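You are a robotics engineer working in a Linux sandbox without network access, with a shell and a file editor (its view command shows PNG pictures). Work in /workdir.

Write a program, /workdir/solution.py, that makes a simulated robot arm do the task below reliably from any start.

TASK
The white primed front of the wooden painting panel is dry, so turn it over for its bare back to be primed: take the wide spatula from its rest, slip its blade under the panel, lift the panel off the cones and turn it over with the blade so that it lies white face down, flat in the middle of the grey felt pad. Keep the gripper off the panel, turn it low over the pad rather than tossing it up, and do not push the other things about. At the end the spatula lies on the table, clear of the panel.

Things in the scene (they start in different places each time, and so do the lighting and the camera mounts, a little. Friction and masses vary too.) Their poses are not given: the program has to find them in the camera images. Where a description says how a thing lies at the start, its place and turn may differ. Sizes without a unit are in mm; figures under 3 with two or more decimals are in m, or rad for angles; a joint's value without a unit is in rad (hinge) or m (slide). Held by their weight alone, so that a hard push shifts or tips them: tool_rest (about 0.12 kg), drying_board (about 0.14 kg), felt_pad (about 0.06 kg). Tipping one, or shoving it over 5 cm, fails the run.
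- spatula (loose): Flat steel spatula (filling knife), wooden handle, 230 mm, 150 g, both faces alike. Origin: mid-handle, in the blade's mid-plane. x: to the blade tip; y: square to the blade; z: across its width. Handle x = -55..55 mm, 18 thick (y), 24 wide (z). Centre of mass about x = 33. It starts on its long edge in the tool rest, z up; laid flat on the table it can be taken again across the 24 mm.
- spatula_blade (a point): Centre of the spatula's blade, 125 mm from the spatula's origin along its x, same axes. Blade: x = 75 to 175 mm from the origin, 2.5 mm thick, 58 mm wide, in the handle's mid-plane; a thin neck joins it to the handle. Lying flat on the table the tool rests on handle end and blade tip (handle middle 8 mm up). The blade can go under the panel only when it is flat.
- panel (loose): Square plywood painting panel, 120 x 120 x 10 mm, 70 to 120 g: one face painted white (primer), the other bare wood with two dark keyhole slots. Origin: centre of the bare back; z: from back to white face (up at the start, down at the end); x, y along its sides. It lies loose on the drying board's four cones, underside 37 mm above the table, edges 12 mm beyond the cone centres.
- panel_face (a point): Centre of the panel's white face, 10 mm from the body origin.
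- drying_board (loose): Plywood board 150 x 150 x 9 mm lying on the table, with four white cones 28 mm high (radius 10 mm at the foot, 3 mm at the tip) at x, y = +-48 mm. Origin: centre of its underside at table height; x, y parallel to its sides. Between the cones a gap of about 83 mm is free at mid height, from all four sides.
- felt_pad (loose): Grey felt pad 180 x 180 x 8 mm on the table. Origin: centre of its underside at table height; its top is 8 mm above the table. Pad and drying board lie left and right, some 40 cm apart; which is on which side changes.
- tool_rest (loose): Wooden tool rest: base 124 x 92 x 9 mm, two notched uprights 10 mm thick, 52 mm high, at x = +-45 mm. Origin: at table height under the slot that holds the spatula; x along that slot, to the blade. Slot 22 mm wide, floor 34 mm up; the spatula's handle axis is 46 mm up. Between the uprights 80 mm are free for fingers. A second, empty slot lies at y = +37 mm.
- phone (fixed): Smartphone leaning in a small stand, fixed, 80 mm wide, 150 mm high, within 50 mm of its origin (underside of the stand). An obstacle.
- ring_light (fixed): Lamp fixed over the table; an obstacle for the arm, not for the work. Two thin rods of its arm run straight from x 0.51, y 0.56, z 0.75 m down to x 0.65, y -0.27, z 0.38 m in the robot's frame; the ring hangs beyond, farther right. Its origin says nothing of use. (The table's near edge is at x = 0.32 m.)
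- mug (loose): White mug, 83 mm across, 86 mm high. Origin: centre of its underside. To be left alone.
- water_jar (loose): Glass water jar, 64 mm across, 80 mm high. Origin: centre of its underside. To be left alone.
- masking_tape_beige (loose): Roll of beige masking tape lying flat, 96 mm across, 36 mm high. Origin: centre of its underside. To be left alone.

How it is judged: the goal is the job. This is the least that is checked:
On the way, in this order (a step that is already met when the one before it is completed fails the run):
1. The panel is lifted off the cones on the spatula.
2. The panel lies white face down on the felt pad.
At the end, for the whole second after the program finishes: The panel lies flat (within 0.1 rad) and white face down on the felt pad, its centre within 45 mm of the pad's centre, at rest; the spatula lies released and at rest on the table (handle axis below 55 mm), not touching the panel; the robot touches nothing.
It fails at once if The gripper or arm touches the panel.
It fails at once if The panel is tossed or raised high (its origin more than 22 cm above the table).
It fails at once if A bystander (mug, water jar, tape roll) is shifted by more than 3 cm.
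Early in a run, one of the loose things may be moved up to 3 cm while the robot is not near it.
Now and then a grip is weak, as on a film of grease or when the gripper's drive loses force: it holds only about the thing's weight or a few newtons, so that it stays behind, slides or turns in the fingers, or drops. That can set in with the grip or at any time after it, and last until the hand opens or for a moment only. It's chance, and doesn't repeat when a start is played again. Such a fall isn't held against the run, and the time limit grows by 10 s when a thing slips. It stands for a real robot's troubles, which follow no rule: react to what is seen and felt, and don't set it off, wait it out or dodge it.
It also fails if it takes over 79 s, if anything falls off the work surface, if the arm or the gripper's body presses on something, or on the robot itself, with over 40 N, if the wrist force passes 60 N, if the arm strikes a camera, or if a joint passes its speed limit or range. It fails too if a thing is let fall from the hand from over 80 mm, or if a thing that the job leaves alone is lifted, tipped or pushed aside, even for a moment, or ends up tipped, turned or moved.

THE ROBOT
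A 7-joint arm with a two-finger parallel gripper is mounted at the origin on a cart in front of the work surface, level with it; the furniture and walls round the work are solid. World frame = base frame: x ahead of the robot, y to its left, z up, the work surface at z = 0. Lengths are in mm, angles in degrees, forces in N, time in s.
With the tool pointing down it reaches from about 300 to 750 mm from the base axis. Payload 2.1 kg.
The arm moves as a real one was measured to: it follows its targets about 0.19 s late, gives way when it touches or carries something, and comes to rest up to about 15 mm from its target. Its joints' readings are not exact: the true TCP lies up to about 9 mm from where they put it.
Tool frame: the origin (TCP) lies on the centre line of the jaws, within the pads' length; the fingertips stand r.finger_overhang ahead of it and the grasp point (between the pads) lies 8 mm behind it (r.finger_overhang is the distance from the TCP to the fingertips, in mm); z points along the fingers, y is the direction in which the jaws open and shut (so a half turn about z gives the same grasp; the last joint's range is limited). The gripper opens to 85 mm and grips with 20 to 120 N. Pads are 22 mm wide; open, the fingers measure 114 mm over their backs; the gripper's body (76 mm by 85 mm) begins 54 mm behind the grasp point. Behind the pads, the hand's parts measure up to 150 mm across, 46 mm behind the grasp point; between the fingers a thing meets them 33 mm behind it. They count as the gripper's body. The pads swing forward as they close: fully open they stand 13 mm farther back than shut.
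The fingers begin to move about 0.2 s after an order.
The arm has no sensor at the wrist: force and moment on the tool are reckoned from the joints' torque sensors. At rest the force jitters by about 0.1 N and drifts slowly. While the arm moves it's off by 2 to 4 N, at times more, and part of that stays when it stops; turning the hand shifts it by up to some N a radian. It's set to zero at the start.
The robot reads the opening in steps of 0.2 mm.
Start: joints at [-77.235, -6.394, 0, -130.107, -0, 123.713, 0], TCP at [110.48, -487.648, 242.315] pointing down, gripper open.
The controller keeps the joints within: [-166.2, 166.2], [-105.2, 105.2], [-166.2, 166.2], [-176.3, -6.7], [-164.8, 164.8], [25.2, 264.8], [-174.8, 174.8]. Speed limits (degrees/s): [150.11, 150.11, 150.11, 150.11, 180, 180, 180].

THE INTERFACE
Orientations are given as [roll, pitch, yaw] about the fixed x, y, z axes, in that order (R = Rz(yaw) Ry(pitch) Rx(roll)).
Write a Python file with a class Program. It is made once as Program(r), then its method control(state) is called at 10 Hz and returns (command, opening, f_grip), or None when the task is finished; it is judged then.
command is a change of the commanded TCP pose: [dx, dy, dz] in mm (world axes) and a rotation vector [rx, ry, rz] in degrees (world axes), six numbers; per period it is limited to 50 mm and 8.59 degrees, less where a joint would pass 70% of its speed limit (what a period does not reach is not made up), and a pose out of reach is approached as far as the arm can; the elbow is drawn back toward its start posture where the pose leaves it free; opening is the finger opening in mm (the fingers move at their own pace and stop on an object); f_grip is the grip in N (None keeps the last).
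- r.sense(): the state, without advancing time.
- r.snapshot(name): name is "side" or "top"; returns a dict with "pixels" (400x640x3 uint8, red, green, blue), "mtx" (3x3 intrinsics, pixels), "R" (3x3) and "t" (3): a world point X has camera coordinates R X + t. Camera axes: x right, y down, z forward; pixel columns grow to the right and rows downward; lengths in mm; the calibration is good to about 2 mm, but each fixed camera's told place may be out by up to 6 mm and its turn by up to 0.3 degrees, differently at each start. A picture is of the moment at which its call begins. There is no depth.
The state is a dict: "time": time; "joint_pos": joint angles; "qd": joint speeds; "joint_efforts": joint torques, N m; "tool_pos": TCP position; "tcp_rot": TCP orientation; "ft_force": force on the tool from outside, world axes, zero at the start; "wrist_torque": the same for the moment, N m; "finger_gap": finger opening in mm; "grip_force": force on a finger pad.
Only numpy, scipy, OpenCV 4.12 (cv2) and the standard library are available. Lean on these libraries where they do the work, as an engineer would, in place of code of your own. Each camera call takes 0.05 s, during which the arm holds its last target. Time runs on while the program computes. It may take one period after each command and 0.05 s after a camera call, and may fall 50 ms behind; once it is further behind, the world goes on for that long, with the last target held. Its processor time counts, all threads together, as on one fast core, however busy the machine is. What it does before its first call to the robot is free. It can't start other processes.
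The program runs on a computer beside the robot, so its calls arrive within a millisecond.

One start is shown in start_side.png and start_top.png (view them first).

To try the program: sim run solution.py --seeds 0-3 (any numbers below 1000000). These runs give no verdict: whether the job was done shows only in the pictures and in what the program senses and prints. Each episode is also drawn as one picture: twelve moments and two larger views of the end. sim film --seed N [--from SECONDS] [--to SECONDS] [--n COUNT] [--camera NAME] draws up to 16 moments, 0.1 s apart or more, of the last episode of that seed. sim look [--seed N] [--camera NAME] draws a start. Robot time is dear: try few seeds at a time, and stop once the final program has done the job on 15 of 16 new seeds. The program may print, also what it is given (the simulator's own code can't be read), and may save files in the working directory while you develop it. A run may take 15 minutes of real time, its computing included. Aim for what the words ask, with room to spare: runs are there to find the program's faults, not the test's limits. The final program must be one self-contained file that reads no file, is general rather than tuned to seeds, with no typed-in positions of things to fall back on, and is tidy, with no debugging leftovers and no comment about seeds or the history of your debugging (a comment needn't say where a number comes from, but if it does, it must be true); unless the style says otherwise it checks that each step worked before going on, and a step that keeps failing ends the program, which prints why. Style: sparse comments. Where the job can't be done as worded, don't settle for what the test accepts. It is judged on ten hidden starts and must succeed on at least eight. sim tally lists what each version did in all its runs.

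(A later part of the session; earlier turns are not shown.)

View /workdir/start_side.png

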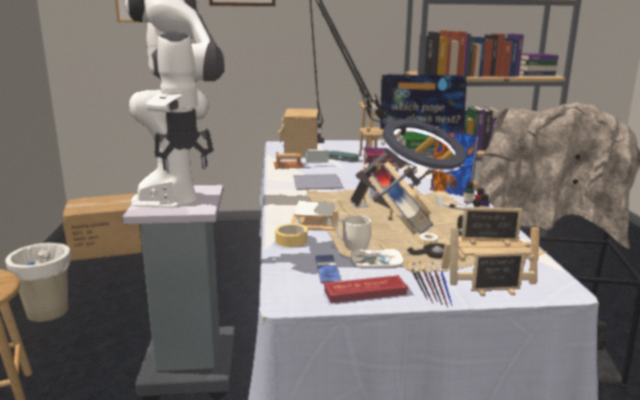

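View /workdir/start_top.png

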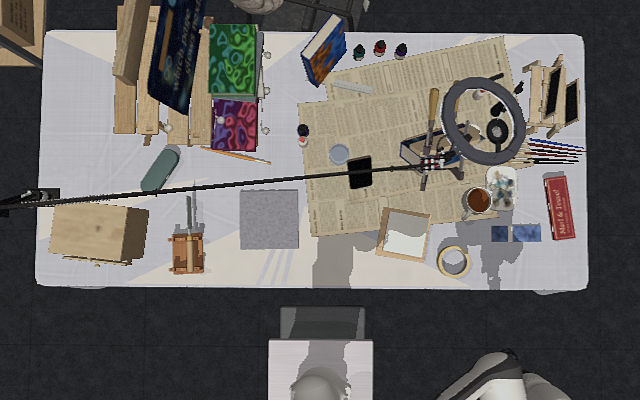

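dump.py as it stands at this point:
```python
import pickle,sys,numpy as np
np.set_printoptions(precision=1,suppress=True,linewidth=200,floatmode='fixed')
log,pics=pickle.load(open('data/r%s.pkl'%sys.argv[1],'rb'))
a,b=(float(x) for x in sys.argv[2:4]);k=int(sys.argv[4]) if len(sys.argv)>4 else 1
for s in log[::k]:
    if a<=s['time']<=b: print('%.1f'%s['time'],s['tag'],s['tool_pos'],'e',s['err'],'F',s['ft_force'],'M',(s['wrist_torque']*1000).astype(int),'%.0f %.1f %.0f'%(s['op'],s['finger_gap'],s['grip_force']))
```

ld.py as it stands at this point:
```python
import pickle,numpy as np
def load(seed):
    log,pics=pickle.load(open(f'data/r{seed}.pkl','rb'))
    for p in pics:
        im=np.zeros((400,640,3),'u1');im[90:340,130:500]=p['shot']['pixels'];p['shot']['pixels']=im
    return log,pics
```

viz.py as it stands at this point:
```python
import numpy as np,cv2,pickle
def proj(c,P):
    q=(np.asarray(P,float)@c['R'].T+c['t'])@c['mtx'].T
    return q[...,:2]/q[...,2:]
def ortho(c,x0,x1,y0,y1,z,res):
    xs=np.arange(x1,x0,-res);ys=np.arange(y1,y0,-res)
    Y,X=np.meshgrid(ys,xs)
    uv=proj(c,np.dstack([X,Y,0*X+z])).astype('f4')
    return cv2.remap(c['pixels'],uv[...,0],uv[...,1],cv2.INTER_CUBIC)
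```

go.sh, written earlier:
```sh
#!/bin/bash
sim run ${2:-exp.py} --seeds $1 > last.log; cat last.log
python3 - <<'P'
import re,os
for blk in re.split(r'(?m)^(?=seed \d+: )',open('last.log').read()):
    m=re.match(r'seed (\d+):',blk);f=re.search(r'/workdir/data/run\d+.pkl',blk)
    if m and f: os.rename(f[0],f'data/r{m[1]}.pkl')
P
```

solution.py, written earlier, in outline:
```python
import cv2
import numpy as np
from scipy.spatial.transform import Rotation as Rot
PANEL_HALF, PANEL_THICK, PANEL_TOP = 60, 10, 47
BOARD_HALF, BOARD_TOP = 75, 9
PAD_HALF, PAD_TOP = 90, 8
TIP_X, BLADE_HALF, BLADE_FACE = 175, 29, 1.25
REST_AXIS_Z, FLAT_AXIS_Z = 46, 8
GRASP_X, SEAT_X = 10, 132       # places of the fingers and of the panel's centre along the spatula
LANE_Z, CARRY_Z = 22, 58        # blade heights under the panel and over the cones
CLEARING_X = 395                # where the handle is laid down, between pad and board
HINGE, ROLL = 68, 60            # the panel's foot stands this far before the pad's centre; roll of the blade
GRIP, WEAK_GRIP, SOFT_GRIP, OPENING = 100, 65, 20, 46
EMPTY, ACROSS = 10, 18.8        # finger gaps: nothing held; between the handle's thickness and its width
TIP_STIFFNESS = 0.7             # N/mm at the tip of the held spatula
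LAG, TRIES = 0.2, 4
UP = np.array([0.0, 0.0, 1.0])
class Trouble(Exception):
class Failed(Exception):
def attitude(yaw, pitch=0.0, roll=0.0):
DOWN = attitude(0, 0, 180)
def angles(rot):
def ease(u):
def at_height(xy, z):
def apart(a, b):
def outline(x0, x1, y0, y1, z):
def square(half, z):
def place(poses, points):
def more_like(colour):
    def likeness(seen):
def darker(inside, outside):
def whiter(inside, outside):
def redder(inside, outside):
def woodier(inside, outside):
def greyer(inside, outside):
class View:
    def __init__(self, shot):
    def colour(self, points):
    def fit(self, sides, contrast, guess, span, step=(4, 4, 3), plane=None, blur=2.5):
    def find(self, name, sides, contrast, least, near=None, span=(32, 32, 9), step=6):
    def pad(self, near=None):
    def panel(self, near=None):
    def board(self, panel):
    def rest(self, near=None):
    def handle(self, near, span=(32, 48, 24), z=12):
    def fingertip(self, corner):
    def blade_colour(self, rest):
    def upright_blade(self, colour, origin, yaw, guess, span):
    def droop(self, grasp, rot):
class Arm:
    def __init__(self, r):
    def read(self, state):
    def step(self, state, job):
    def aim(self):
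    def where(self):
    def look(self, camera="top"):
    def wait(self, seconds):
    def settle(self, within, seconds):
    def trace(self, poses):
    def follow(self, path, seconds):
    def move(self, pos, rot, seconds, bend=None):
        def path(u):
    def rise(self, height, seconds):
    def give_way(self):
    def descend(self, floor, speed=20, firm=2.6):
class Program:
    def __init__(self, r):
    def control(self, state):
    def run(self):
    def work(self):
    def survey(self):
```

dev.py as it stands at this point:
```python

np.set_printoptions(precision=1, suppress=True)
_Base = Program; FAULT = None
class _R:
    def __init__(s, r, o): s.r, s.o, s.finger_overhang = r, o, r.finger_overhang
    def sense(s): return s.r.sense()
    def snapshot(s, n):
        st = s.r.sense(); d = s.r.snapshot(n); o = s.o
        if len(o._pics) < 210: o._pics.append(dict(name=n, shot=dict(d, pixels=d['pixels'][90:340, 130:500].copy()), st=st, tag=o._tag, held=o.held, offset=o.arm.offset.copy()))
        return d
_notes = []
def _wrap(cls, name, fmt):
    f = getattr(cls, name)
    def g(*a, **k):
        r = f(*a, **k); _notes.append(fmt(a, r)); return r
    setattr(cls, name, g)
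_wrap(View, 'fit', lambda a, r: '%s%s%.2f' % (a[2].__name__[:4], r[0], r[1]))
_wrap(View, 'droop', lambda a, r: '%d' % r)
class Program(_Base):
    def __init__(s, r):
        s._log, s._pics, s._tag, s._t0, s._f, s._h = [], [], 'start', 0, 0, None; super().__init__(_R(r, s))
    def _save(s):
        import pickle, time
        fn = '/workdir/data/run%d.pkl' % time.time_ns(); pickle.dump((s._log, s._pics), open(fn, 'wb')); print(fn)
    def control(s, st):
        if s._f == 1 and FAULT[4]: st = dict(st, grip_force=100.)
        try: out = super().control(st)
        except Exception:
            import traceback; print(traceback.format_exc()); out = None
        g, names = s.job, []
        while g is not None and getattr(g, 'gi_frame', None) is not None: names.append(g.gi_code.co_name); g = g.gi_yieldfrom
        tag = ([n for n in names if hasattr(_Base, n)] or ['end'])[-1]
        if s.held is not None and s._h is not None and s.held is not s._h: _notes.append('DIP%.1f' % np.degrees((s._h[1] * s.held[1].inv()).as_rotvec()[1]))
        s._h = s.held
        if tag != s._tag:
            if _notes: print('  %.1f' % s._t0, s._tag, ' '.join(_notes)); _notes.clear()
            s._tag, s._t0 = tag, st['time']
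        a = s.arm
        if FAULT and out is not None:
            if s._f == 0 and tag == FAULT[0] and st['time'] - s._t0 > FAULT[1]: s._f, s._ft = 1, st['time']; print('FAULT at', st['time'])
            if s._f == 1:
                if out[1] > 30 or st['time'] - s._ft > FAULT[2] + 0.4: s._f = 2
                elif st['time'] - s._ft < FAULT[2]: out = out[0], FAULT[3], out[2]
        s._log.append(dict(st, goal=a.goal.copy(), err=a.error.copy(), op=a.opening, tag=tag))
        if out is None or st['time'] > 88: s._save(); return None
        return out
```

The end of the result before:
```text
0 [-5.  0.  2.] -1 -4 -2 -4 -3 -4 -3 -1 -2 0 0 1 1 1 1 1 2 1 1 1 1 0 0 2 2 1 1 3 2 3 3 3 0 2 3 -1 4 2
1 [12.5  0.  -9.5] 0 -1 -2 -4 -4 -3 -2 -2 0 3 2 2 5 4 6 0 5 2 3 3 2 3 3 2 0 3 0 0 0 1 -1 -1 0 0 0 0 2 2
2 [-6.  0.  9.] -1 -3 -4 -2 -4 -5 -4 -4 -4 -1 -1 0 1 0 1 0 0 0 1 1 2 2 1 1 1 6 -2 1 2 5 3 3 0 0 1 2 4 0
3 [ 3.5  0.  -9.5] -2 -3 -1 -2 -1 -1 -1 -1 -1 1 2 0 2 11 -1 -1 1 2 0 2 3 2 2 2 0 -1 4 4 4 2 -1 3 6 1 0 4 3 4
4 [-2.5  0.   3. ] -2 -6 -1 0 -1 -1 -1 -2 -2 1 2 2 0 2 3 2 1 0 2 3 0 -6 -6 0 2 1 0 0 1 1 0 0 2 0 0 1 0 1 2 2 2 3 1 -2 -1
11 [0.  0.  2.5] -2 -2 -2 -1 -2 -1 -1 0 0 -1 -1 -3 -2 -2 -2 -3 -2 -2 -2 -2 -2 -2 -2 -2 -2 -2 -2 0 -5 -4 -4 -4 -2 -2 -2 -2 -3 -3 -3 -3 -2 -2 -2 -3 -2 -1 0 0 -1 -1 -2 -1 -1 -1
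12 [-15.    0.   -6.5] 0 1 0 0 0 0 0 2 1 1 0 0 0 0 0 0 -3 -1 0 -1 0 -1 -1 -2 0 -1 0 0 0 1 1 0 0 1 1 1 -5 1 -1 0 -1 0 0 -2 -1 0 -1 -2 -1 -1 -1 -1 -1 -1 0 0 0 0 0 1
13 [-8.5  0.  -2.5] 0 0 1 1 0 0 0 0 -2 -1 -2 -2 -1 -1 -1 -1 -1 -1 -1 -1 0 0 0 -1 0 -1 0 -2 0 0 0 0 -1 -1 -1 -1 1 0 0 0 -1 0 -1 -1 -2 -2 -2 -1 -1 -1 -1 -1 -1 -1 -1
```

```bash
cd /workdir; sed -i 's/^_wrap(View, .fit.*/_wrap(View, "fit", lambda a, r: "%s%s%.2f" % (a[2].__name__[:4], r[0], r[1]))/' dev.py
sed -i 's/last.log/last$1.log/; s/open(.last\$1.log.)/open(sys.argv[1])/; s/python3 - <</python3 - last$1.log <</; s/import re,os/import re,os,sys/' go.sh; sed -i 's/cat last.log/cat last$1.log/' go.sh
cat > fault.sh <<'E'
#!/bin/bash
cat solution.py dev.py | sed "s/FAULT = None/FAULT = $2/" > exp_$1.py; ./go.sh $1 exp_$1.py
E
chmod +x fault.sh
./fault.sh 14 "('lay_flat',0.1,0.3,25,False)"; ./fault.sh 5 "('lay_flat',0.8,0.3,25,False)"; ./fault.sh 12 "('scoop',8.8,99,23.9,True)"; ./fault.sh 7 "('turn_over',1.8,99,23.9,False)"
```

```text
seed 14: ran (37.56 s, 0.51 s of it while the program computed)
  peaks (forces smoothed over 0.04 s; joint_speed as a share of its limit): {'wrist_N': 8.16, 'joint_speed': 0.39}
  printed:
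      0.0 start redd[416.8 395.8  21. ]0.58 grey[ 469.4 -169.4   12.5]0.92 whit[420.  239.2   2. ]0.74
      0.0 survey dark[391.4  63.    0. ]0.40
      3.0 fetch redd[416.8 395.8  21. ]0.58 <lam[-1.5 -5.   0. ]0.75
      9.1 fetch <lam[ -2.5 -11.    4.1]0.78 <lam[-3.  -5.   0.8]0.80
    FAULT at 10.925
    11.7 s: the spatula was dropped
      14.0 retrieve wood[419.2 378.6  19.6]0.65 redd[417.3 396.8  21. ]0.56 wood[420.7 370.1  21.9]0.69 whit[420.  239.2   1.6]0.69
    19.3 s: the fingers missed the handle
      21.6 retrieve wood[419.2 379.1  18.9]0.65 redd[417.3 396.8  21. ]0.56 wood[420.7 370.1  21.9]0.69 whit[420.  239.2   1.6]0.69
    26.6 s: the fingers missed the handle
      28.9 retrieve wood[419.2 378.6  19.6]0.64 redd[417.3 396.8  21. ]0.56 wood[420.7 370.1  21.9]0.69 whit[420.  239.2   1.6]0.69
    34.0 s: the fingers missed the handle
    Giving up: still not done after 4 tries
    /workdir/data/run1799224364668713550.pkl
seed 14 drawn, picture: /workdir/pics/film_35_14.png
1 run
seed 5: ran (62.99 s, 0.29 s of it while the program computed)
  peaks (forces smoothed over 0.04 s; joint_speed as a share of its limit): {'wrist_N': 12.15, 'joint_speed': 0.52}
  printed:
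      0.0 start redd[424.1 303.6  -8. ]0.67 grey[452.5 138.1   7.5]0.75 whit[ 425.2 -279.8   -6. ]0.82
      0.0 survey dark[394.3 -60.7   0. ]0.49
      3.0 fetch redd[424.1 303.6  -8. ]0.67 <lam[-9.   4.5  0. ]0.71
      9.1 fetch <lam[-10.    5.   -0.4]0.79 <lam[-10.5   6.5  -1.5]0.69
    FAULT at 11.6083
    12.3 s: the spatula was dropped
      14.6 retrieve wood[406.2 163.7  -9.4]0.89 whit[ 424.8 -279.8   -6.8]0.67
      27.8 take_flat grey[426.5 149.1   7.5]0.73 wood[392.5 -75.3  -1.1]0.90 whit[ 424.8 -279.8   -6. ]0.82 wood[ 424.2 -281.2   -6.4]0.85
      32.5 scoop 0 1 0 3 4 3 1 0 0 1 1 -1 DIP0.2 0 1 1 1 1 2 1 whit[ 425.2 -279.8   -6. ]0.82 1 whit[ 425.2 -279.8   -6. ]0.72 1 1 1 1 1 whit[ 424.8 -279.8   -6. ]0.80 0 0 1 1 0 0
      45.2 turn_over 1 1 1 3 3 1 2 2 1 whit[441.3  49.4  11.6]0.44 1 1 1 0 1 -1 0 0 -1 -1 -1 -1 -3 -2 -1
    The panel lies bare side up, 4 mm from the middle of the pad.
      61.2 check_end wood[392.9 -69.6   0.1]0.84 grey[426.5 149.1   7.5]0.75 wood[429.  146.   11.2]0.88
    /workdir/data/run1799224540330016548.pkl
seed 5 drawn, picture: /workdir/pics/film_36_5.png
1 run
seed 12: ran (89.36 s, 0.26 s of it while the program computed)
  peaks (forces smoothed over 0.04 s; joint_speed as a share of its limit): {'wrist_N': 10.16, 'joint_speed': 0.46}
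  printed:
      0.0 start redd[449.4 408.2  -4. ]0.65 grey[ 461.9 -204.4   13.5]0.86 whit[431.2 247.5  17. ]0.78
      0.0 survey dark[395.5  50.3   0. ]0.49
      3.0 fetch redd[449.4 408.2  -4. ]0.64 <lam[-15.5  -6.5   0. ]0.63
      9.2 fetch <lam[-15.   -1.5  -2.2]0.67 <lam[-17.    2.5  -3.4]0.67
      17.6 take_flat grey[ 448.9 -195.4   13.9]0.73 wood[396.4  19.   -3.1]0.88 whit[431.2 247.5  16.6]0.78 wood[427.2 248.   15.5]0.85
    FAULT at 31.0583
    34.1 s: the spatula turned in the fingers
      22.2 scoop 0 1 0 1 1 -2 1 0 0 0 0 -1 DIP0.6 -1 0 0 0 0 -1 whit[431.2 247.5  16.6]0.78 0 0 whit[431.2 248.   16.6]0.68 0 -1 0 1 1 whit[431.2 247.5  16.2]0.70 1 1 7 21 15
      42.9 take_flat grey[ 448.9 -194.9   13.5]0.76 wood[392.5  30.4   0. ]0.90 whit[431.2 247.5  16.6]0.78 wood[427.2 248.   15.5]0.85
    47.5 s: the grip went weak
      51.3 take_flat grey[ 448.9 -194.9   13.5]0.76 wood[389.3  31.5  -1.2]0.90 whit[431.2 247.5  16.6]0.78 wood[427.2 248.   15.5]0.85
    56.0 s: the grip went weak
      59.9 take_flat grey[ 448.9 -194.9   13.5]0.76 wood[389.3  31.3  -1. ]0.89 whit[431.2 247.5  16.6]0.78 wood[427.2 248.   15.5]0.85
      64.5 scoop 0 1 0 1 1 -1 1 0 -1 0 0 -1 DIP0.6 -1 0 0 -1 0 -1 whit[431.2 247.5  16.6]0.78 0 0 whit[431.2 248.   16.6]0.68 0 -1 -1 0 0 whit[431.2 247.5  16.2]0.70 0 1 4 -1 0 0
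      77.0 turn_over 0 0 -1 2 -1 -1 1 0 0 whit[466.7 -99.   -8. ]0.46 0 0 0 1 1 -1 0 -1 0 0 0 -1 0 0 0
    /workdir/data/run1799224875315867072.pkl
seed 12 drawn, picture: /workdir/pics/film_37_12.png
1 run
seed 7: ran (37.08 s, 0.68 s of it while the program computed)
  peaks (forces smoothed over 0.04 s; joint_speed as a share of its limit): {'wrist_N': 7.99, 'joint_speed': 0.4}
  printed:
      0.0 start redd[471.9 389.1  -3.5]0.63 grey[ 483.8 -264.4   -3. ]0.79 whit[585.  144.8 -11. ]0.67
      0.0 survey dark[397.1 -38.    0. ]0.39
      3.2 fetch redd[471.9 389.1  -3.5]0.63 <lam[-8.5 -3.5  0. ]0.64
    11.6 s: the spatula did not come up with the hand
      9.3 fetch <lam[-11.  -17.   -1.9]0.64
      13.9 retrieve wood[446.9 404.6 -56.8]0.48 redd[471.4 386.6  -3.5]0.62 wood[447.4 396.6 -59.4]0.50 whit[585.5 144.8 -10.6]0.67
    18.9 s: the fingers missed the handle
      21.2 retrieve wood[445.9 406.1 -59. ]0.50 redd[471.4 386.6  -3.5]0.62 wood[447.4 396.6 -59.4]0.50 whit[585.  144.8 -11.8]0.67
    26.2 s: the fingers missed the handle
      28.5 retrieve wood[445.4 406.1 -60.5]0.51 redd[471.4 386.6  -3.5]0.63 wood[447.4 396.6 -60.1]0.50 whit[585.5 144.8 -10.6]0.67
    33.5 s: the fingers missed the handle
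    Giving up: still not done after 4 tries
    /workdir/data/run1799225010869588494.pkl
seed 7 drawn, picture: /workdir/pics/film_38_7.png
1 run
```

```bash
cd /workdir; python3 dump.py 12 46.2 47.7 | cut -c1-200; python3 dump.py 12 55 56.2; python3 dump.py 7 8.5 11.8; python3 dump.py 14 15.5 19.3 2; python3 - <<'E'
import cv2,numpy as np
from ld import *
from solution import *
from viz import proj
rows=[]
for s in (14,7):
    log,pics=load(s);r=View(pics[0]['shot']).rest();g=place(r,(50,0,46))[0];row=[]
    T=[p for p in pics if p['name']=='top'];S=[p for p in pics if p['name']=='side']
    for p in (T[2],T[3],T[-1],S[-1]):
        o=(proj(p['shot'],g)-[45,45]).astype(int)
        row.append(cv2.resize(p['shot']['pixels'][o[1]:o[1]+90,o[0]:o[0]+90,::-1],(495,495),interpolation=cv2.INTER_CUBIC))
    rows.append(np.hstack(row))
cv2.imwrite('a.png',np.vstack(rows))
E
```

View /workdir/a.png

View /workdir/pics/film_35_14.png

```text
46.2 close [400.3  19.9   8.1] e [ 0.2  0.0 -0.2  0.0  0.0  0.1] F [-0.7 -1.3  0.9] M [ 460 -157   40] 40 46.0 0
46.3 close [401.2  20.0   8.5] e [-0.7 -0.1  3.4  0.0  0.1  0.1] F [-0.7 -0.9  1.3] M [ 460 -205   63] 36 46.0 0
46.4 close [401.8  20.2   8.8] e [-1.3 -0.3  3.1  0.0  0.2  0.1] F [-0.9  0.0  0.9] M [ 178 -232  167] 32 46.0 0
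46.5 close [402.2  20.3   9.2] e [-1.7 -0.4  2.7  0.0  0.2  0.1] F [-1.2  0.0  1.0] M [ 209 -299  210] 28 40.0 0
46.6 close [402.8  20.4   9.9] e [-2.3 -0.5  2.0  0.0  0.3  0.1] F [-1.7 -0.5  1.2] M [ 342 -407  265] 24 36.0 0
46.7 close [403.5  20.4  10.7] e [-3.0 -0.5  1.2  0.0  0.4  0.1] F [-1.0 -0.7  0.4] M [ 231 -215  154] 20 32.1 0
46.8 close [403.8  20.4  11.2] e [-3.3 -0.5  0.7  0.0  0.5  0.1] F [-1.5 -0.2  0.0] M [  52 -270  243] 16 27.9 0
46.9 close [403.9  20.6  11.4] e [-3.4 -0.7  0.5  0.0  0.5  0.0] F [-1.1 -0.4  0.4] M [-155 -121  154] 0 24.0 1
47.0 close [404.0  20.5  11.6] e [-3.5 -0.6  0.3  0.1  0.6  0.0] F [-1.3 -0.0 -1.4] M [  14 -176  223] 0 23.6 20
47.1 close [404.4  20.5  12.7] e [-3.9 -0.6 -0.8  0.1  0.6  0.0] F [-0.7 -0.3 -2.2] M [-86 -82 149] 0 21.5 98
47.2 close [403.7  20.3  12.5] e [-3.2 -0.4 -0.5  0.1  0.5  0.0] F [-0.6  0.1 -0.4] M [ -42 -125  124] 0 23.4 29
47.3 close [403.7  20.3  12.4] e [-3.2 -0.4 -0.5  0.1  0.5  0.0] F [ 0.0  0.1 -1.3] M [-101  -96   69] 0 23.4 25
47.4 close [403.7  20.3  12.4] e [-3.2 -0.4 -0.5  0.1  0.5  0.0] F [-0.1  0.1 -1.2] M [ -71 -170  109] 0 23.4 25
47.5 put_down [403.7  20.3  12.4] e [-3.2 -0.4 -0.5  0.1  0.5  0.0] F [-0.0  0.0 -1.1] M [ -73 -261  123] 0 23.4 25
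47.6 put_down [403.6  20.3  12.4] e [0.1 0.0 0.0 0.1 0.5 0.0] F [ 0.3 -0.1 -0.8] M [ -37 -295  103] 0 23.4 25
55.1 close [399.2  21.1  10.1] e [-2.0 -0.4  1.9 -0.1  0.3  0.2] F [-1.4 -0.6 -0.9] M [ -12 -198  202] 24 36.0 0
55.2 close [400.0  21.2  11.0] e [-2.7 -0.4  1.0 -0.1  0.4  0.2] F [-1.8 -1.4 -0.6] M [ 212 -313  203] 20 32.1 0
55.3 close [400.4  21.3  11.5] e [-3.1 -0.5  0.5 -0.1  0.5  0.2] F [-1.9 -1.5 -0.3] M [ 270 -350  237] 16 27.9 0
55.4 close [400.5  21.6  11.7] e [-3.2 -0.9  0.3 -0.1  0.5  0.1] F [-1.5 -1.6 -0.4] M [  75 -321  208] 0 24.0 4
55.5 close [400.6  21.6  11.8] e [-3.3 -0.8  0.2 -0.1  0.6  0.1] F [-1.3 -1.5 -1.4] M [ 312 -120  108] 0 23.6 20
55.6 close [401.0  21.6  13.0] e [-3.8 -0.8 -1.0 -0.1  0.6  0.1] F [-0.8 -1.6 -1.2] M [ 374 -187   74] 0 21.5 98
55.7 close [400.4  21.4  12.8] e [-3.1 -0.7 -0.8 -0.0  0.6  0.1] F [-0.5 -0.7 -1.3] M [ 100 -109   23] 0 21.5 98
55.8 close [399.6  21.3  12.4] e [-2.3 -0.5 -0.4 -0.0  0.5  0.2] F [ 0.2 -0.5 -0.7] M [ 159 -116    2] 0 23.0 43
55.9 close [399.5  21.3  12.4] e [-2.3 -0.5 -0.4 -0.0  0.5  0.2] F [ 0.2 -0.6 -0.8] M [169 -55  -2] 0 23.2 33
56.0 put_down [399.5  21.3  12.4] e [-2.2 -0.5 -0.4 -0.0  0.4  0.2] F [ 0.3 -0.6 -0.8] M [126 -84  -2] 0 23.2 32
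56.1 put_down [399.4  21.3  12.4] e [ 0.1 -0.0  0.0 -0.0  0.4  0.2] F [ 0.4 -0.5 -0.4] M [ 110 -146   11] 0 23.2 32
56.2 put_down [399.3  21.3  12.4] e [ 0.2 -0.0 -0.0 -0.0  0.4  0.1] F [ 0.4 -0.5 -0.5] M [  82 -119   -7] 0 23.2 32
8.6 close [479.3 386.0  44.8] e [-0.9 -1.0  1.2  0.1 -0.1  0.1] F [-1.6 -0.7 -0.1] M [-54 230  24] 16 27.9 0
8.7 close [479.3 385.8  44.6] e [-0.8 -0.9  1.4  0.1 -0.1  0.1] F [-1.8 -0.7 -0.2] M [-59 247  32] 0 24.0 0
8.8 close [479.3 385.7  44.5] e [-0.9 -0.8  1.5  0.1 -0.1  0.1] F [-1.6 -0.7 -0.2] M [-57 230  27] 0 20.1 0
8.9 close [479.3 386.1  44.9] e [-0.9 -1.1  1.1  0.0 -0.1  0.1] F [-1.8  0.1 -2.4] M [ -6 340  83] 0 17.0 48
9.0 close [479.4 386.1  45.0] e [-0.9 -1.2  1.0  0.1 -0.1  0.1] F [-1.5  0.8 -1.9] M [157 230 103] 0 15.9 98
9.1 close [479.4 386.1  45.1] e [-1.0 -1.2  0.9  0.1 -0.0  0.1] F [-1.8  1.0 -2.1] M [130 282 116] 0 17.2 40
9.2 close [479.3 386.1  45.0] e [-0.9 -1.1  1.0  0.1 -0.1  0.1] F [-1.6  1.3 -1.0] M [146 253 140] 0 18.0 4
9.3 fetch [479.3 386.1  45.0] e [-0.9 -1.1  1.0  0.1 -0.1  0.1] F [-1.6  1.4 -1.0] M [197 242 139] 0 18.0 3
9.4 fetch [479.3 386.0  45.0] e [-0.9 -1.1  1.0  0.1 -0.1  0.1] F [-1.6  1.4 -1.2] M [214 231 144] 0 18.0 3
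9.5 fetch [479.4 386.1  45.1] e [-1.0 -1.1  0.9  0.1 -0.1  0.1] F [-2.1  1.1 -1.0] M [132 313 145] 0 18.0 3
9.6 fetch [479.8 386.1  45.9] e [-1.4 -1.2  1.2  0.0  0.0  0.1] F [-2.4  1.2 -1.1] M [ 64 370 165] 0 18.0 3
9.7 fetch [481.0 386.1  48.1] e [-2.6 -1.2  2.1 -0.1  0.2  0.1] F [-2.1 -0.4 -0.3] M [-148  307   75] 0 18.0 3
9.8 fetch [482.7 386.6  51.6] e [-4.3 -1.6  2.4 -0.3  0.4  0.1] F [-2.1 -0.6 -0.6] M [-200  328   76] 0 18.0 3
9.9 fetch [484.1 387.4  55.7] e [-5.7 -2.4  2.1 -0.5  0.7  0.1] F [-1.8 -0.1 -0.2] M [-143  292   90] 0 18.0 3
10.0 fetch [483.9 387.5  59.4] e [-5.5 -2.6  1.5 -0.6  0.8  0.1] F [-1.1  0.3  0.0] M [-43 186  94] 0 18.0 3
10.1 fetch [482.5 387.6  61.9] e [-4.1 -2.6  0.1 -0.5  0.7  0.0] F [-0.6  0.6  0.1] M [53 98 61] 0 17.8 3
10.2 fetch [480.1 387.8  63.4] e [-1.7 -2.8 -1.4 -0.4  0.5 -0.0] F [-1.8  0.9 -1.4] M [ 37 273 101] 0 17.8 3
10.3 fetch [479.3 387.7  63.4] e [-0.9 -2.8 -1.5 -0.3  0.4 -0.0] F [-1.3  1.1 -0.7] M [135 216  82] 0 17.8 3
10.4 fetch [479.0 387.4  63.1] e [-0.5 -2.5 -1.3 -0.3  0.3 -0.0] F [-1.4  1.6 -0.5] M [257 238 118] 0 17.8 3
10.5 fetch [478.8 387.0  62.7] e [-0.4 -2.1 -1.5 -0.3  0.3 -0.0] F [-1.5  2.6 -0.3] M [434 238 169] 0 17.8 4
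10.6 fetch [478.7 386.8  62.5] e [-0.3 -1.8 -2.1 -0.3  0.2 -0.1] F [-1.1  2.6 -0.1] M [462 188 154] 0 17.8 4
10.7 fetch [478.5 386.5  62.2] e [-0.0 -1.5 -2.8 -0.3  0.2 -0.1] F [-1.2  2.3  0.1] M [452 167 130] 0 17.8 4
10.8 fetch [478.0 385.8  61.6] e [ 0.5 -0.9 -3.4 -0.2  0.2 -0.1] F [-1.6  2.5  0.6] M [484 195 172] 0 17.8 3
10.9 fetch [477.2 384.9  60.7] e [ 1.2  0.1 -3.7 -0.1  0.1 -0.0] F [-0.6  2.7  0.8] M [526  59 140] 0 17.8 3
11.0 fetch [476.5 384.0  59.7] e [ 2.0  1.0 -4.0  0.0 -0.0 -0.0] F [-0.3  3.9  0.1] M [763  26 127] 0 17.8 3
11.1 fetch [475.9 383.9  59.0] e [ 2.5  1.1 -4.4  0.1 -0.1  0.0] F [-0.6  3.0  0.4] M [651  69  98] 0 17.8 3
11.2 fetch [475.2 383.9  57.7] e [ 3.2  1.1 -4.2  0.1 -0.2  0.0] F [-1.2  2.8  0.9] M [665  99  93] 0 17.8 3
11.3 fetch [474.5 383.5  56.1] e [ 3.9  1.4 -3.4  0.2 -0.3  0.0] F [-0.5  2.3  1.1] M [619  27  49] 0 17.8 3
11.4 fetch [474.0 382.9  54.4] e [ 4.4  2.0 -2.2  0.3 -0.4 -0.0] F [-0.4  1.1  0.4] M [458  38  -8] 0 17.8 4
11.5 fetch [473.8 382.2  53.2] e [ 4.6  2.7 -1.2  0.4 -0.5 -0.0] F [0.3 1.7 0.2] M [514 -24 -12] 0 18.0 3
11.6 let_go [473.9 381.7  52.6] e [ 4.5  3.2 -0.6  0.4 -0.6 -0.0] F [-0.1  0.9  0.5] M [453   8 -35] 46 18.0 3
11.7 let_go [474.1 381.6  52.5] e [ 4.3  3.4 -0.5  0.4 -0.5  0.0] F [-0.4  0.8  0.5] M [414  68  -4] 46 18.0 3
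15.5 reach [406.9 281.5 119.5] e [ 1.4  2.5 -1.6 -0.2  1.1 -0.9] F [ 1.3  0.6 -0.4] M [ 17  86 -85] 46 46.0 0
15.7 reach [422.6 323.2 108.9] e [ 0.4  1.8  1.6 -0.6  1.0 -0.0] F [ 0.4  0.1 -0.7] M [21 27 22] 46 46.0 0
15.9 reach [431.2 350.1 100.5] e [ 1.0  0.5  1.4 -0.6  0.5  0.8] F [-0.1  1.3 -1.0] M [-65  -6 -23] 46 46.0 0
16.1 reach [436.5 362.8  92.9] e [ 0.0 -0.2  0.8 -0.5  0.1  0.7] F [ 1.2 -0.2 -0.1] M [ 58 105 -57] 46 46.0 0
16.3 reach [438.9 365.8  86.3] e [-1.1  0.3  1.1 -0.3 -0.1  0.5] F [ 1.2 -0.2 -0.6] M [-13  72 -73] 46 46.0 0
16.5 retrieve [438.6 366.5  84.1] e [-0.8 -0.2  0.9 -0.1 -0.1  0.3] F [ 0.2 -0.9 -0.0] M [44 73 33] 46 46.0 0
16.7 retrieve [437.8 367.7  84.2] e [ 0.0 -1.4  0.8 -0.1 -0.1 -0.0] F [ 1.0  0.4 -0.1] M [-28  91 -84] 46 46.0 0
16.9 retrieve [436.8 367.4  81.9] e [ 1.1 -1.0 -2.1  0.0 -0.3 -0.1] F [ 1.5 -0.7  0.8] M [ 86 150 -85] 46 46.0 0
17.1 retrieve [435.0 365.6  76.3] e [ 2.8  0.8 -1.7  0.4 -0.7 -0.1] F [0.3 1.2 0.7] M [ 18  88 -94] 46 46.0 0
17.3 retrieve [435.5 364.6  70.0] e [ 2.3  1.7 -0.6  0.5 -0.7 -0.0] F [-0.2  1.4 -0.4] M [-68  19 -68] 46 46.0 0
17.5 retrieve [437.5 365.9  64.4] e [ 0.4  0.4 -0.2  0.2 -0.3 -0.0] F [-0.9  0.1  4.8] M [-30 547 -28] 46 46.0 2
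17.7 retrieve [437.6 366.4  64.3] e [ 0.2 -0.0  0.0  0.2 -0.2 -0.1] F [-2.2 -1.8  5.6] M [-464  885   42] 46 46.0 3
17.9 retrieve [438.6 367.0  65.3] e [-0.8 -0.6  3.1  0.2 -0.1 -0.1] F [-0.6  0.5 -0.8] M [-71 -34  14] 46 46.0 0
18.1 close [439.5 367.3  65.9] e [-1.7 -1.0  2.4  0.1 -0.0 -0.1] F [ 0.1 -0.2 -0.9] M [-48  -4   6] 36 46.0 0
18.3 close [439.8 367.5  66.7] e [-2.0 -1.2  1.6  0.1  0.1 -0.1] F [-0.3 -0.4 -1.0] M [-64 -22  50] 28 40.0 0
18.5 close [439.9 367.9  67.4] e [-2.1 -1.5  1.0  0.1  0.1 -0.1] F [ 0.5 -0.1 -1.0] M [-71  15 -24] 20 32.1 0
18.7 close [439.9 367.9  67.4] e [-2.1 -1.6  1.0  0.1  0.2 -0.2] F [ 0.6 -0.4 -1.1] M [-59  22 -27] 0 24.0 0
18.9 close [439.9 367.9  67.4] e [-2.1 -1.5  1.0  0.1  0.2 -0.2] F [ 0.6 -0.4 -1.0] M [-49  21 -20] 0 15.9 0
19.1 close [439.9 367.9  67.4] e [-2.1 -1.5  1.0  0.2  0.2 -0.2] F [ 0.6 -0.3 -1.1] M [-63  18 -38] 0 0.0 0
19.3 let_go [439.9 367.9  67.4] e [-2.1 -1.6  1.0  0.2  0.2 -0.2] F [ 0.7 -0.2 -1.0] M [-49  29 -35] 46 0.0 0
```

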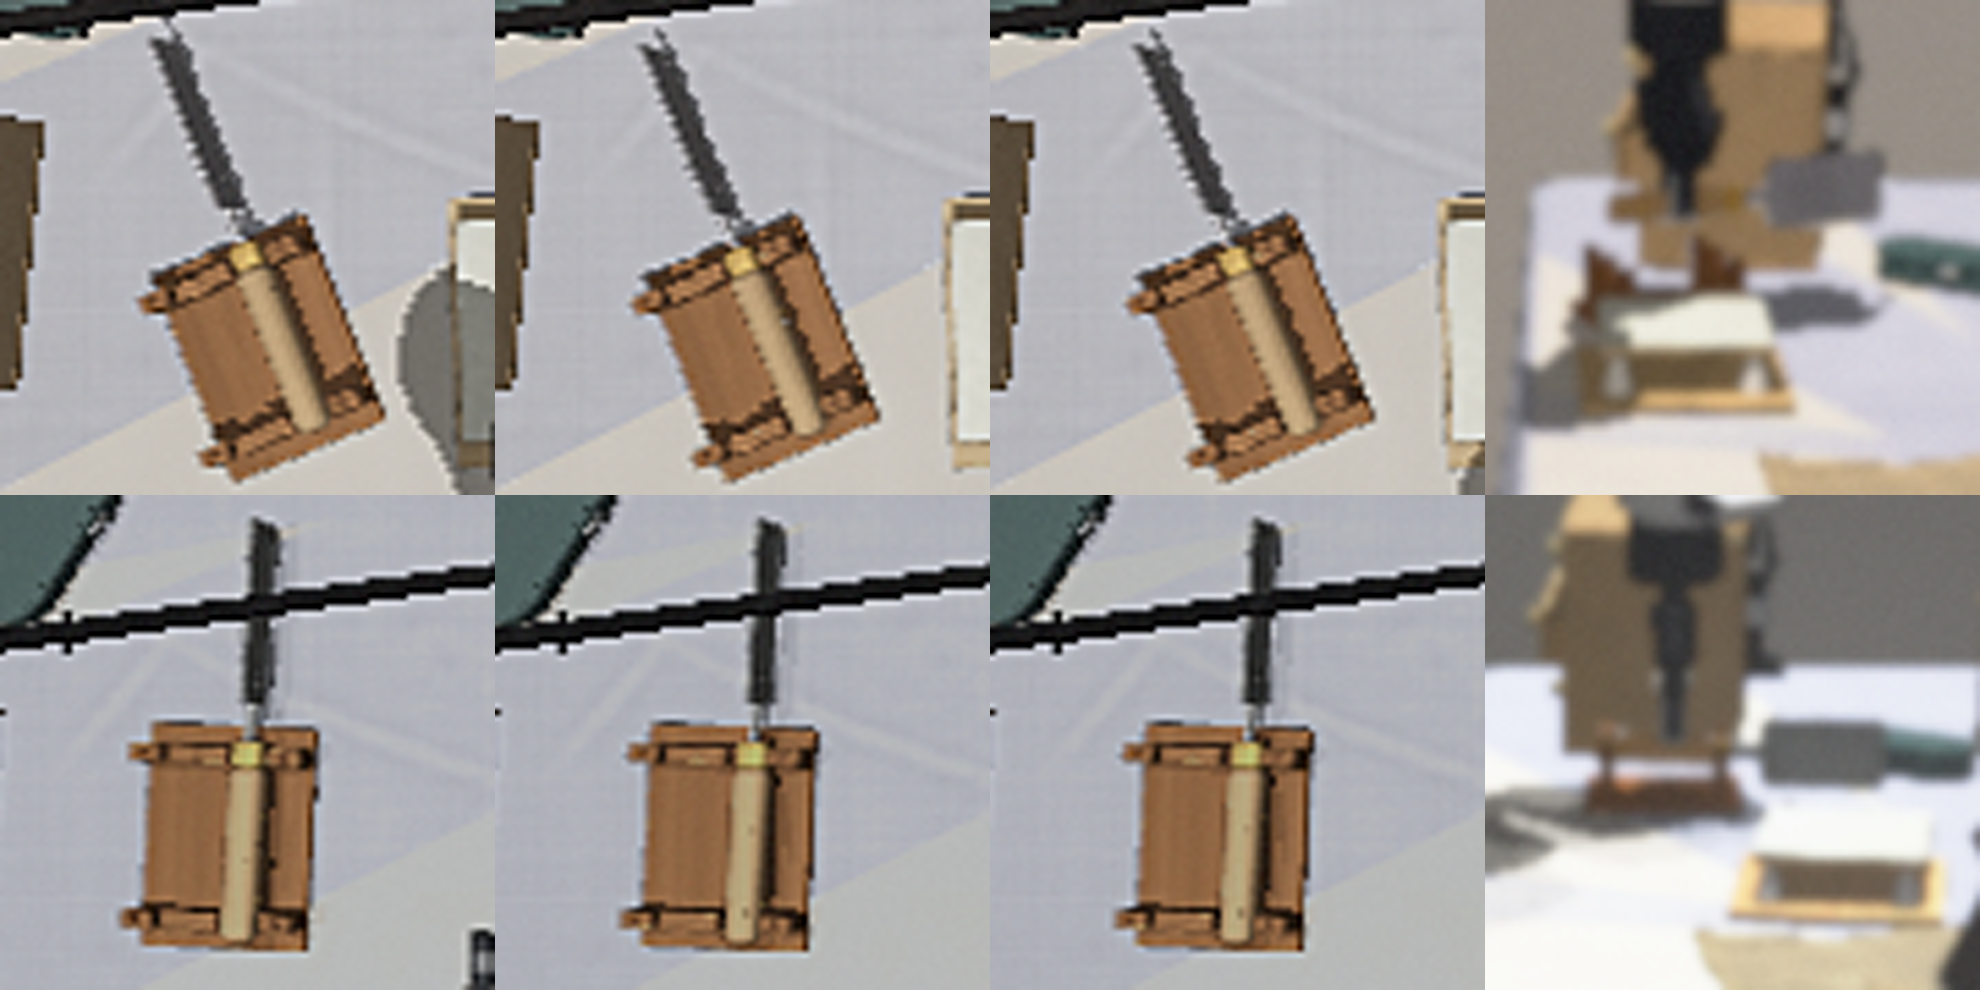

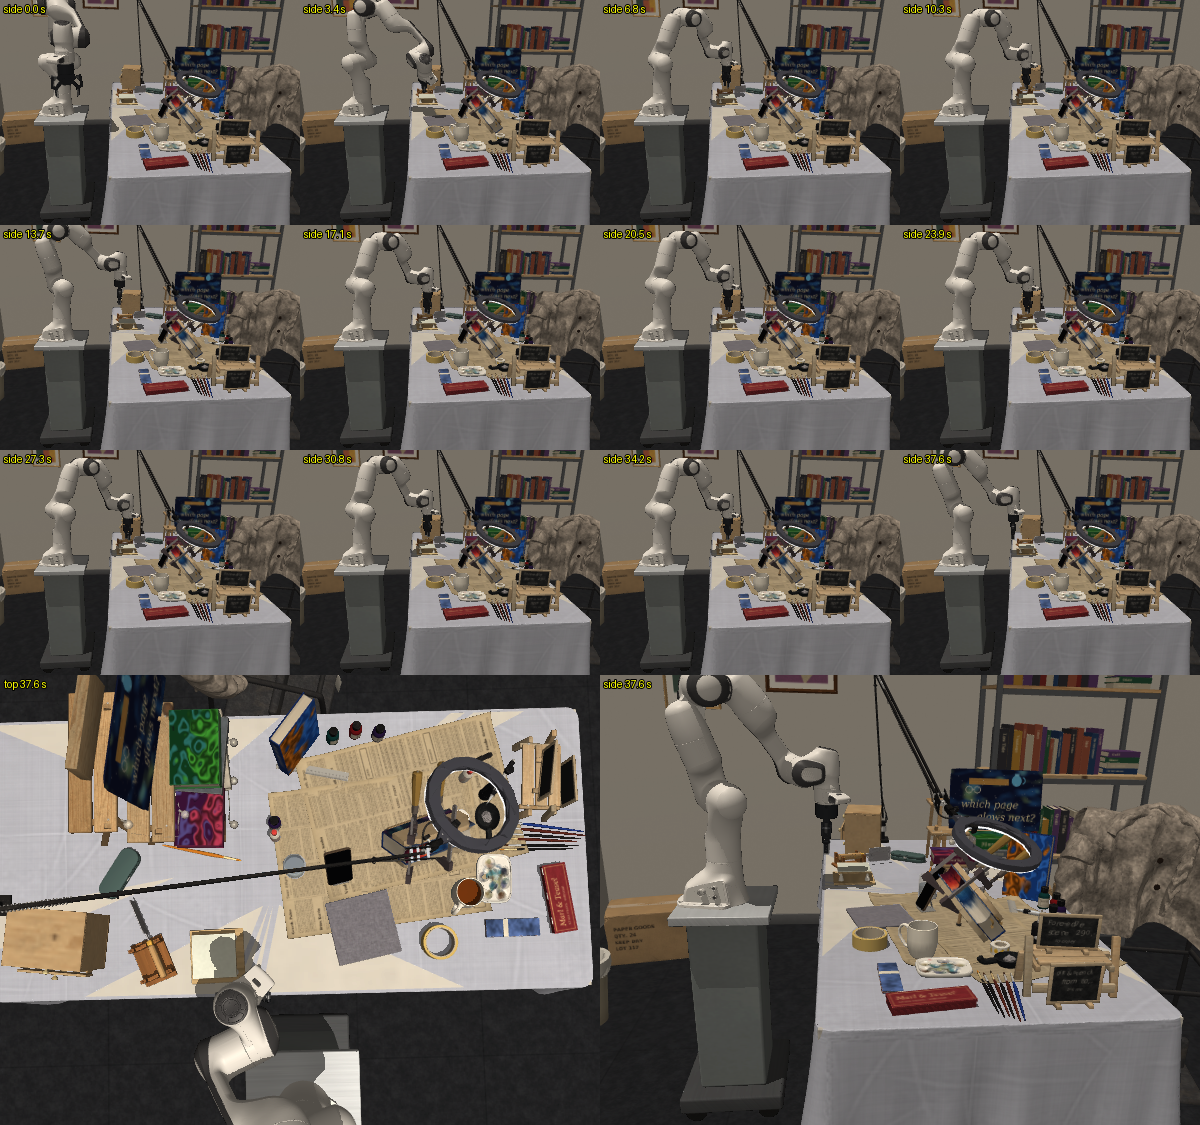

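```bash
cd /workdir; cat > th.py <<'E'
from solution import *
from ld import *
import pickle
np.set_printoptions(precision=1,suppress=True,linewidth=200)
def paler(inside, outside):
    return np.tanh((inside - outside) @ np.float32([0.5, -1, 0]) / 15) * (inside[..., 2] > 12)
def hw(inside,outside): return woodier(inside,outside)*(inside[...,1]<0.4*inside[...,2])
for s in range(20):
    v=View(pickle.load(open(f'data/s{s}.pkl','rb'))['top']);r=v.rest()
    h=np.median(v.colour(place(r,[(x,0,56) for x in range(-30,30,5)]))[0],0);b=np.median(v.colour(place(r,[(x,45,9) for x in range(-25,25,5)]))[0],0)
    p,sc=v.fit(outline(-55,55,-10,10,52),paler,r+[7,-9,5],(32,48,30))
    print(s,h,b,'%.2f %.2f'%(h[1]/h[2],b[1]/b[2]),p-r,'%.2f'%sc)
for s in (0,1,2,3,4,5,11,12,13):
    log,pics=load(s);T=[p for p in pics if p['name']=='top'];r=View(T[0]['shot']).rest()
    p=[p for p in T if p['tag'] in('away','take_lying','take_flat')][0];v=View(p['shot'])
    print(s,'empty rest',*v.fit(outline(-55,55,-10,10,52),paler,r,(32,48,30)),'| flat',*v.fit(outline(-55,55,-12,12,12),hw,(400,0,0),(100,120,48)),'| near rest',*v.fit(outline(-55,55,-12,12,12),hw,r,(100,120,48)))
E
python3 th.py; grep -n "def close" -A14 solution.py
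```

```text
0 [68.4  6.7 22.3] [52.5 13.  26.8] 0.30 0.48 [ 4.5 -0.5  0.5] 0.39
1 [71.7  4.8 27.4] [51.2 15.7 28.3] 0.18 0.55 [-0.5  0.5 -0.6] 0.53
2 [70.5  5.  25.1] [58.3 12.3 30. ] 0.20 0.41 [2.  2.  1.2] 0.37
3 [67.7  4.7 21.7] [52.8 11.8 26.5] 0.22 0.45 [-19.5   0.   -0.6] 0.36
4 [73.  -0.2 22.7] [58.4 12.8 29.2] -0.01 0.44 [-3.5  0.5  5.8] 0.37
5 [74.4 -3.  23.4] [57.4 14.  30.9] -0.13 0.46 [-5.5  2.   0.1] 0.53
6 [69.5 -0.6 18.8] [59.8 10.4 24.9] -0.03 0.42 [ 9.  -1.5 -1.8] 0.31
7 [69.1  0.6 23.8] [47.1 12.5 26.2] 0.03 0.48 [ 0.   1.  -0.6] 0.52
8 [73.8 -1.4 24.8] [60.  14.9 31.9] -0.05 0.47 [ 6.   3.  -0.2] 0.50
9 [71.8  2.9 23.6] [54.9 12.5 29.4] 0.12 0.42 [5.5 3.  0.1] 0.42
10 [73.2  5.6 23.6] [57.  13.  23.9] 0.24 0.54 [2.  0.  1.2] 0.32
11 [63.4  6.2 22.8] [48.4 11.8 26.5] 0.27 0.44 [-3.5  4.  -1. ] 0.34
12 [70.9  4.4 22.7] [53.7 12.8 27.3] 0.19 0.47 [0.  1.  0.1] 0.42
13 [68.2  4.  22.1] [53.4 10.9 22.4] 0.18 0.49 [-4.5  1.5 -0.6] 0.37
14 [68.3  4.9 24.2] [48.4 12.8 26.4] 0.20 0.49 [-0.5  0.5  0.1] 0.52
15 [73.3  1.8 20.3] [60.4 11.5 23. ] 0.09 0.50 [2.  1.  0.1] 0.41
16 [72.5  1.7 25.2] [60.7 13.7 30. ] 0.07 0.46 [2.5 1.  0.1] 0.56
17 [65.3  5.8 24.2] [46.1 10.8 21.1] 0.24 0.51 [2.  0.5 1.2] 0.33
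18 [63.7  3.3 23.6] [49.9 12.3 27.3] 0.14 0.45 [ 2.5  0.5 -0.6] 0.47
19 [64.9  5.9 20.8] [54.9 12.  23.9] 0.28 0.50 [-4.   2.5  0.9] 0.29
0 empty rest [412.1 363.9 -14.8] 0.19131546 | flat [397.5 -77.    0.8] 0.6574031 | near rest [468.6 272.4 -64.6] 0.23309422
1 empty rest [448.  355.2  17.2] 0.1185827 | flat [395.5 -60.5  -6.4] 0.85066223 | near rest [559.  298.2   0.8] 0.25191885
2 empty rest [447.8 448.4 -19.4] 0.17340699 | flat [397.5  60.    0.8] 0.8188839 | near rest [454.8 556.9  -5.9] 0.4627594
3 empty rest [421.3 354.6   1.1] 0.20123363 | flat [394.  -13.5  -3. ] 0.8515583 | near rest [371.8 332.1   0. ] 0.20013681
4 empty rest [410.6 422.1 -14.8] 0.2126555 | flat [398.   33.5  -4.1] 0.9022331 | near rest [446.1 554.1  -5. ] 0.46871978
5 empty rest [447.1 327.1   1.4] 0.17820415 | flat [392.5 -75.5  -1.1] 0.90035933 | near rest [413.6 291.6  -0.9] 0.20271187
11 empty rest [480.8 357.5 -33.2] 0.11447398 | flat [396.  -38.5  -4.9] 0.8040968 | near rest [521.3 246.5   9.9] 0.3550907
12 empty rest [469.4 426.2   3.1] 0.1577744 | flat [396.   19.5  -3. ] 0.883783 | near rest [429.9 320.2   3.9] 0.395423
13 empty rest [512.2 420.1 -26.1] 0.084659755 | flat [395.5 -32.   -2.2] 0.7861489 | near rest [451.2 313.1 -65.5] 0.2749673
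397:    def close(self):
398-        arm = self.arm
399-        arm.grip = SOFT_GRIP
400-        for arm.opening in range(40, 12, -4):
401-            yield
402-        arm.opening = 0
403-        yield from arm.wait(0.1)
404-        arm.grip = GRIP
405-        yield from arm.wait(0.5)
406-        if arm.gap < EMPTY:
407-            self.misses += 1
408-            raise Trouble("the fingers missed the handle")
409-
410-    def retrieve(self):
411-        """Pick up a spatula that slipped, wherever it came to lie, and lay it in the clearing."""
```

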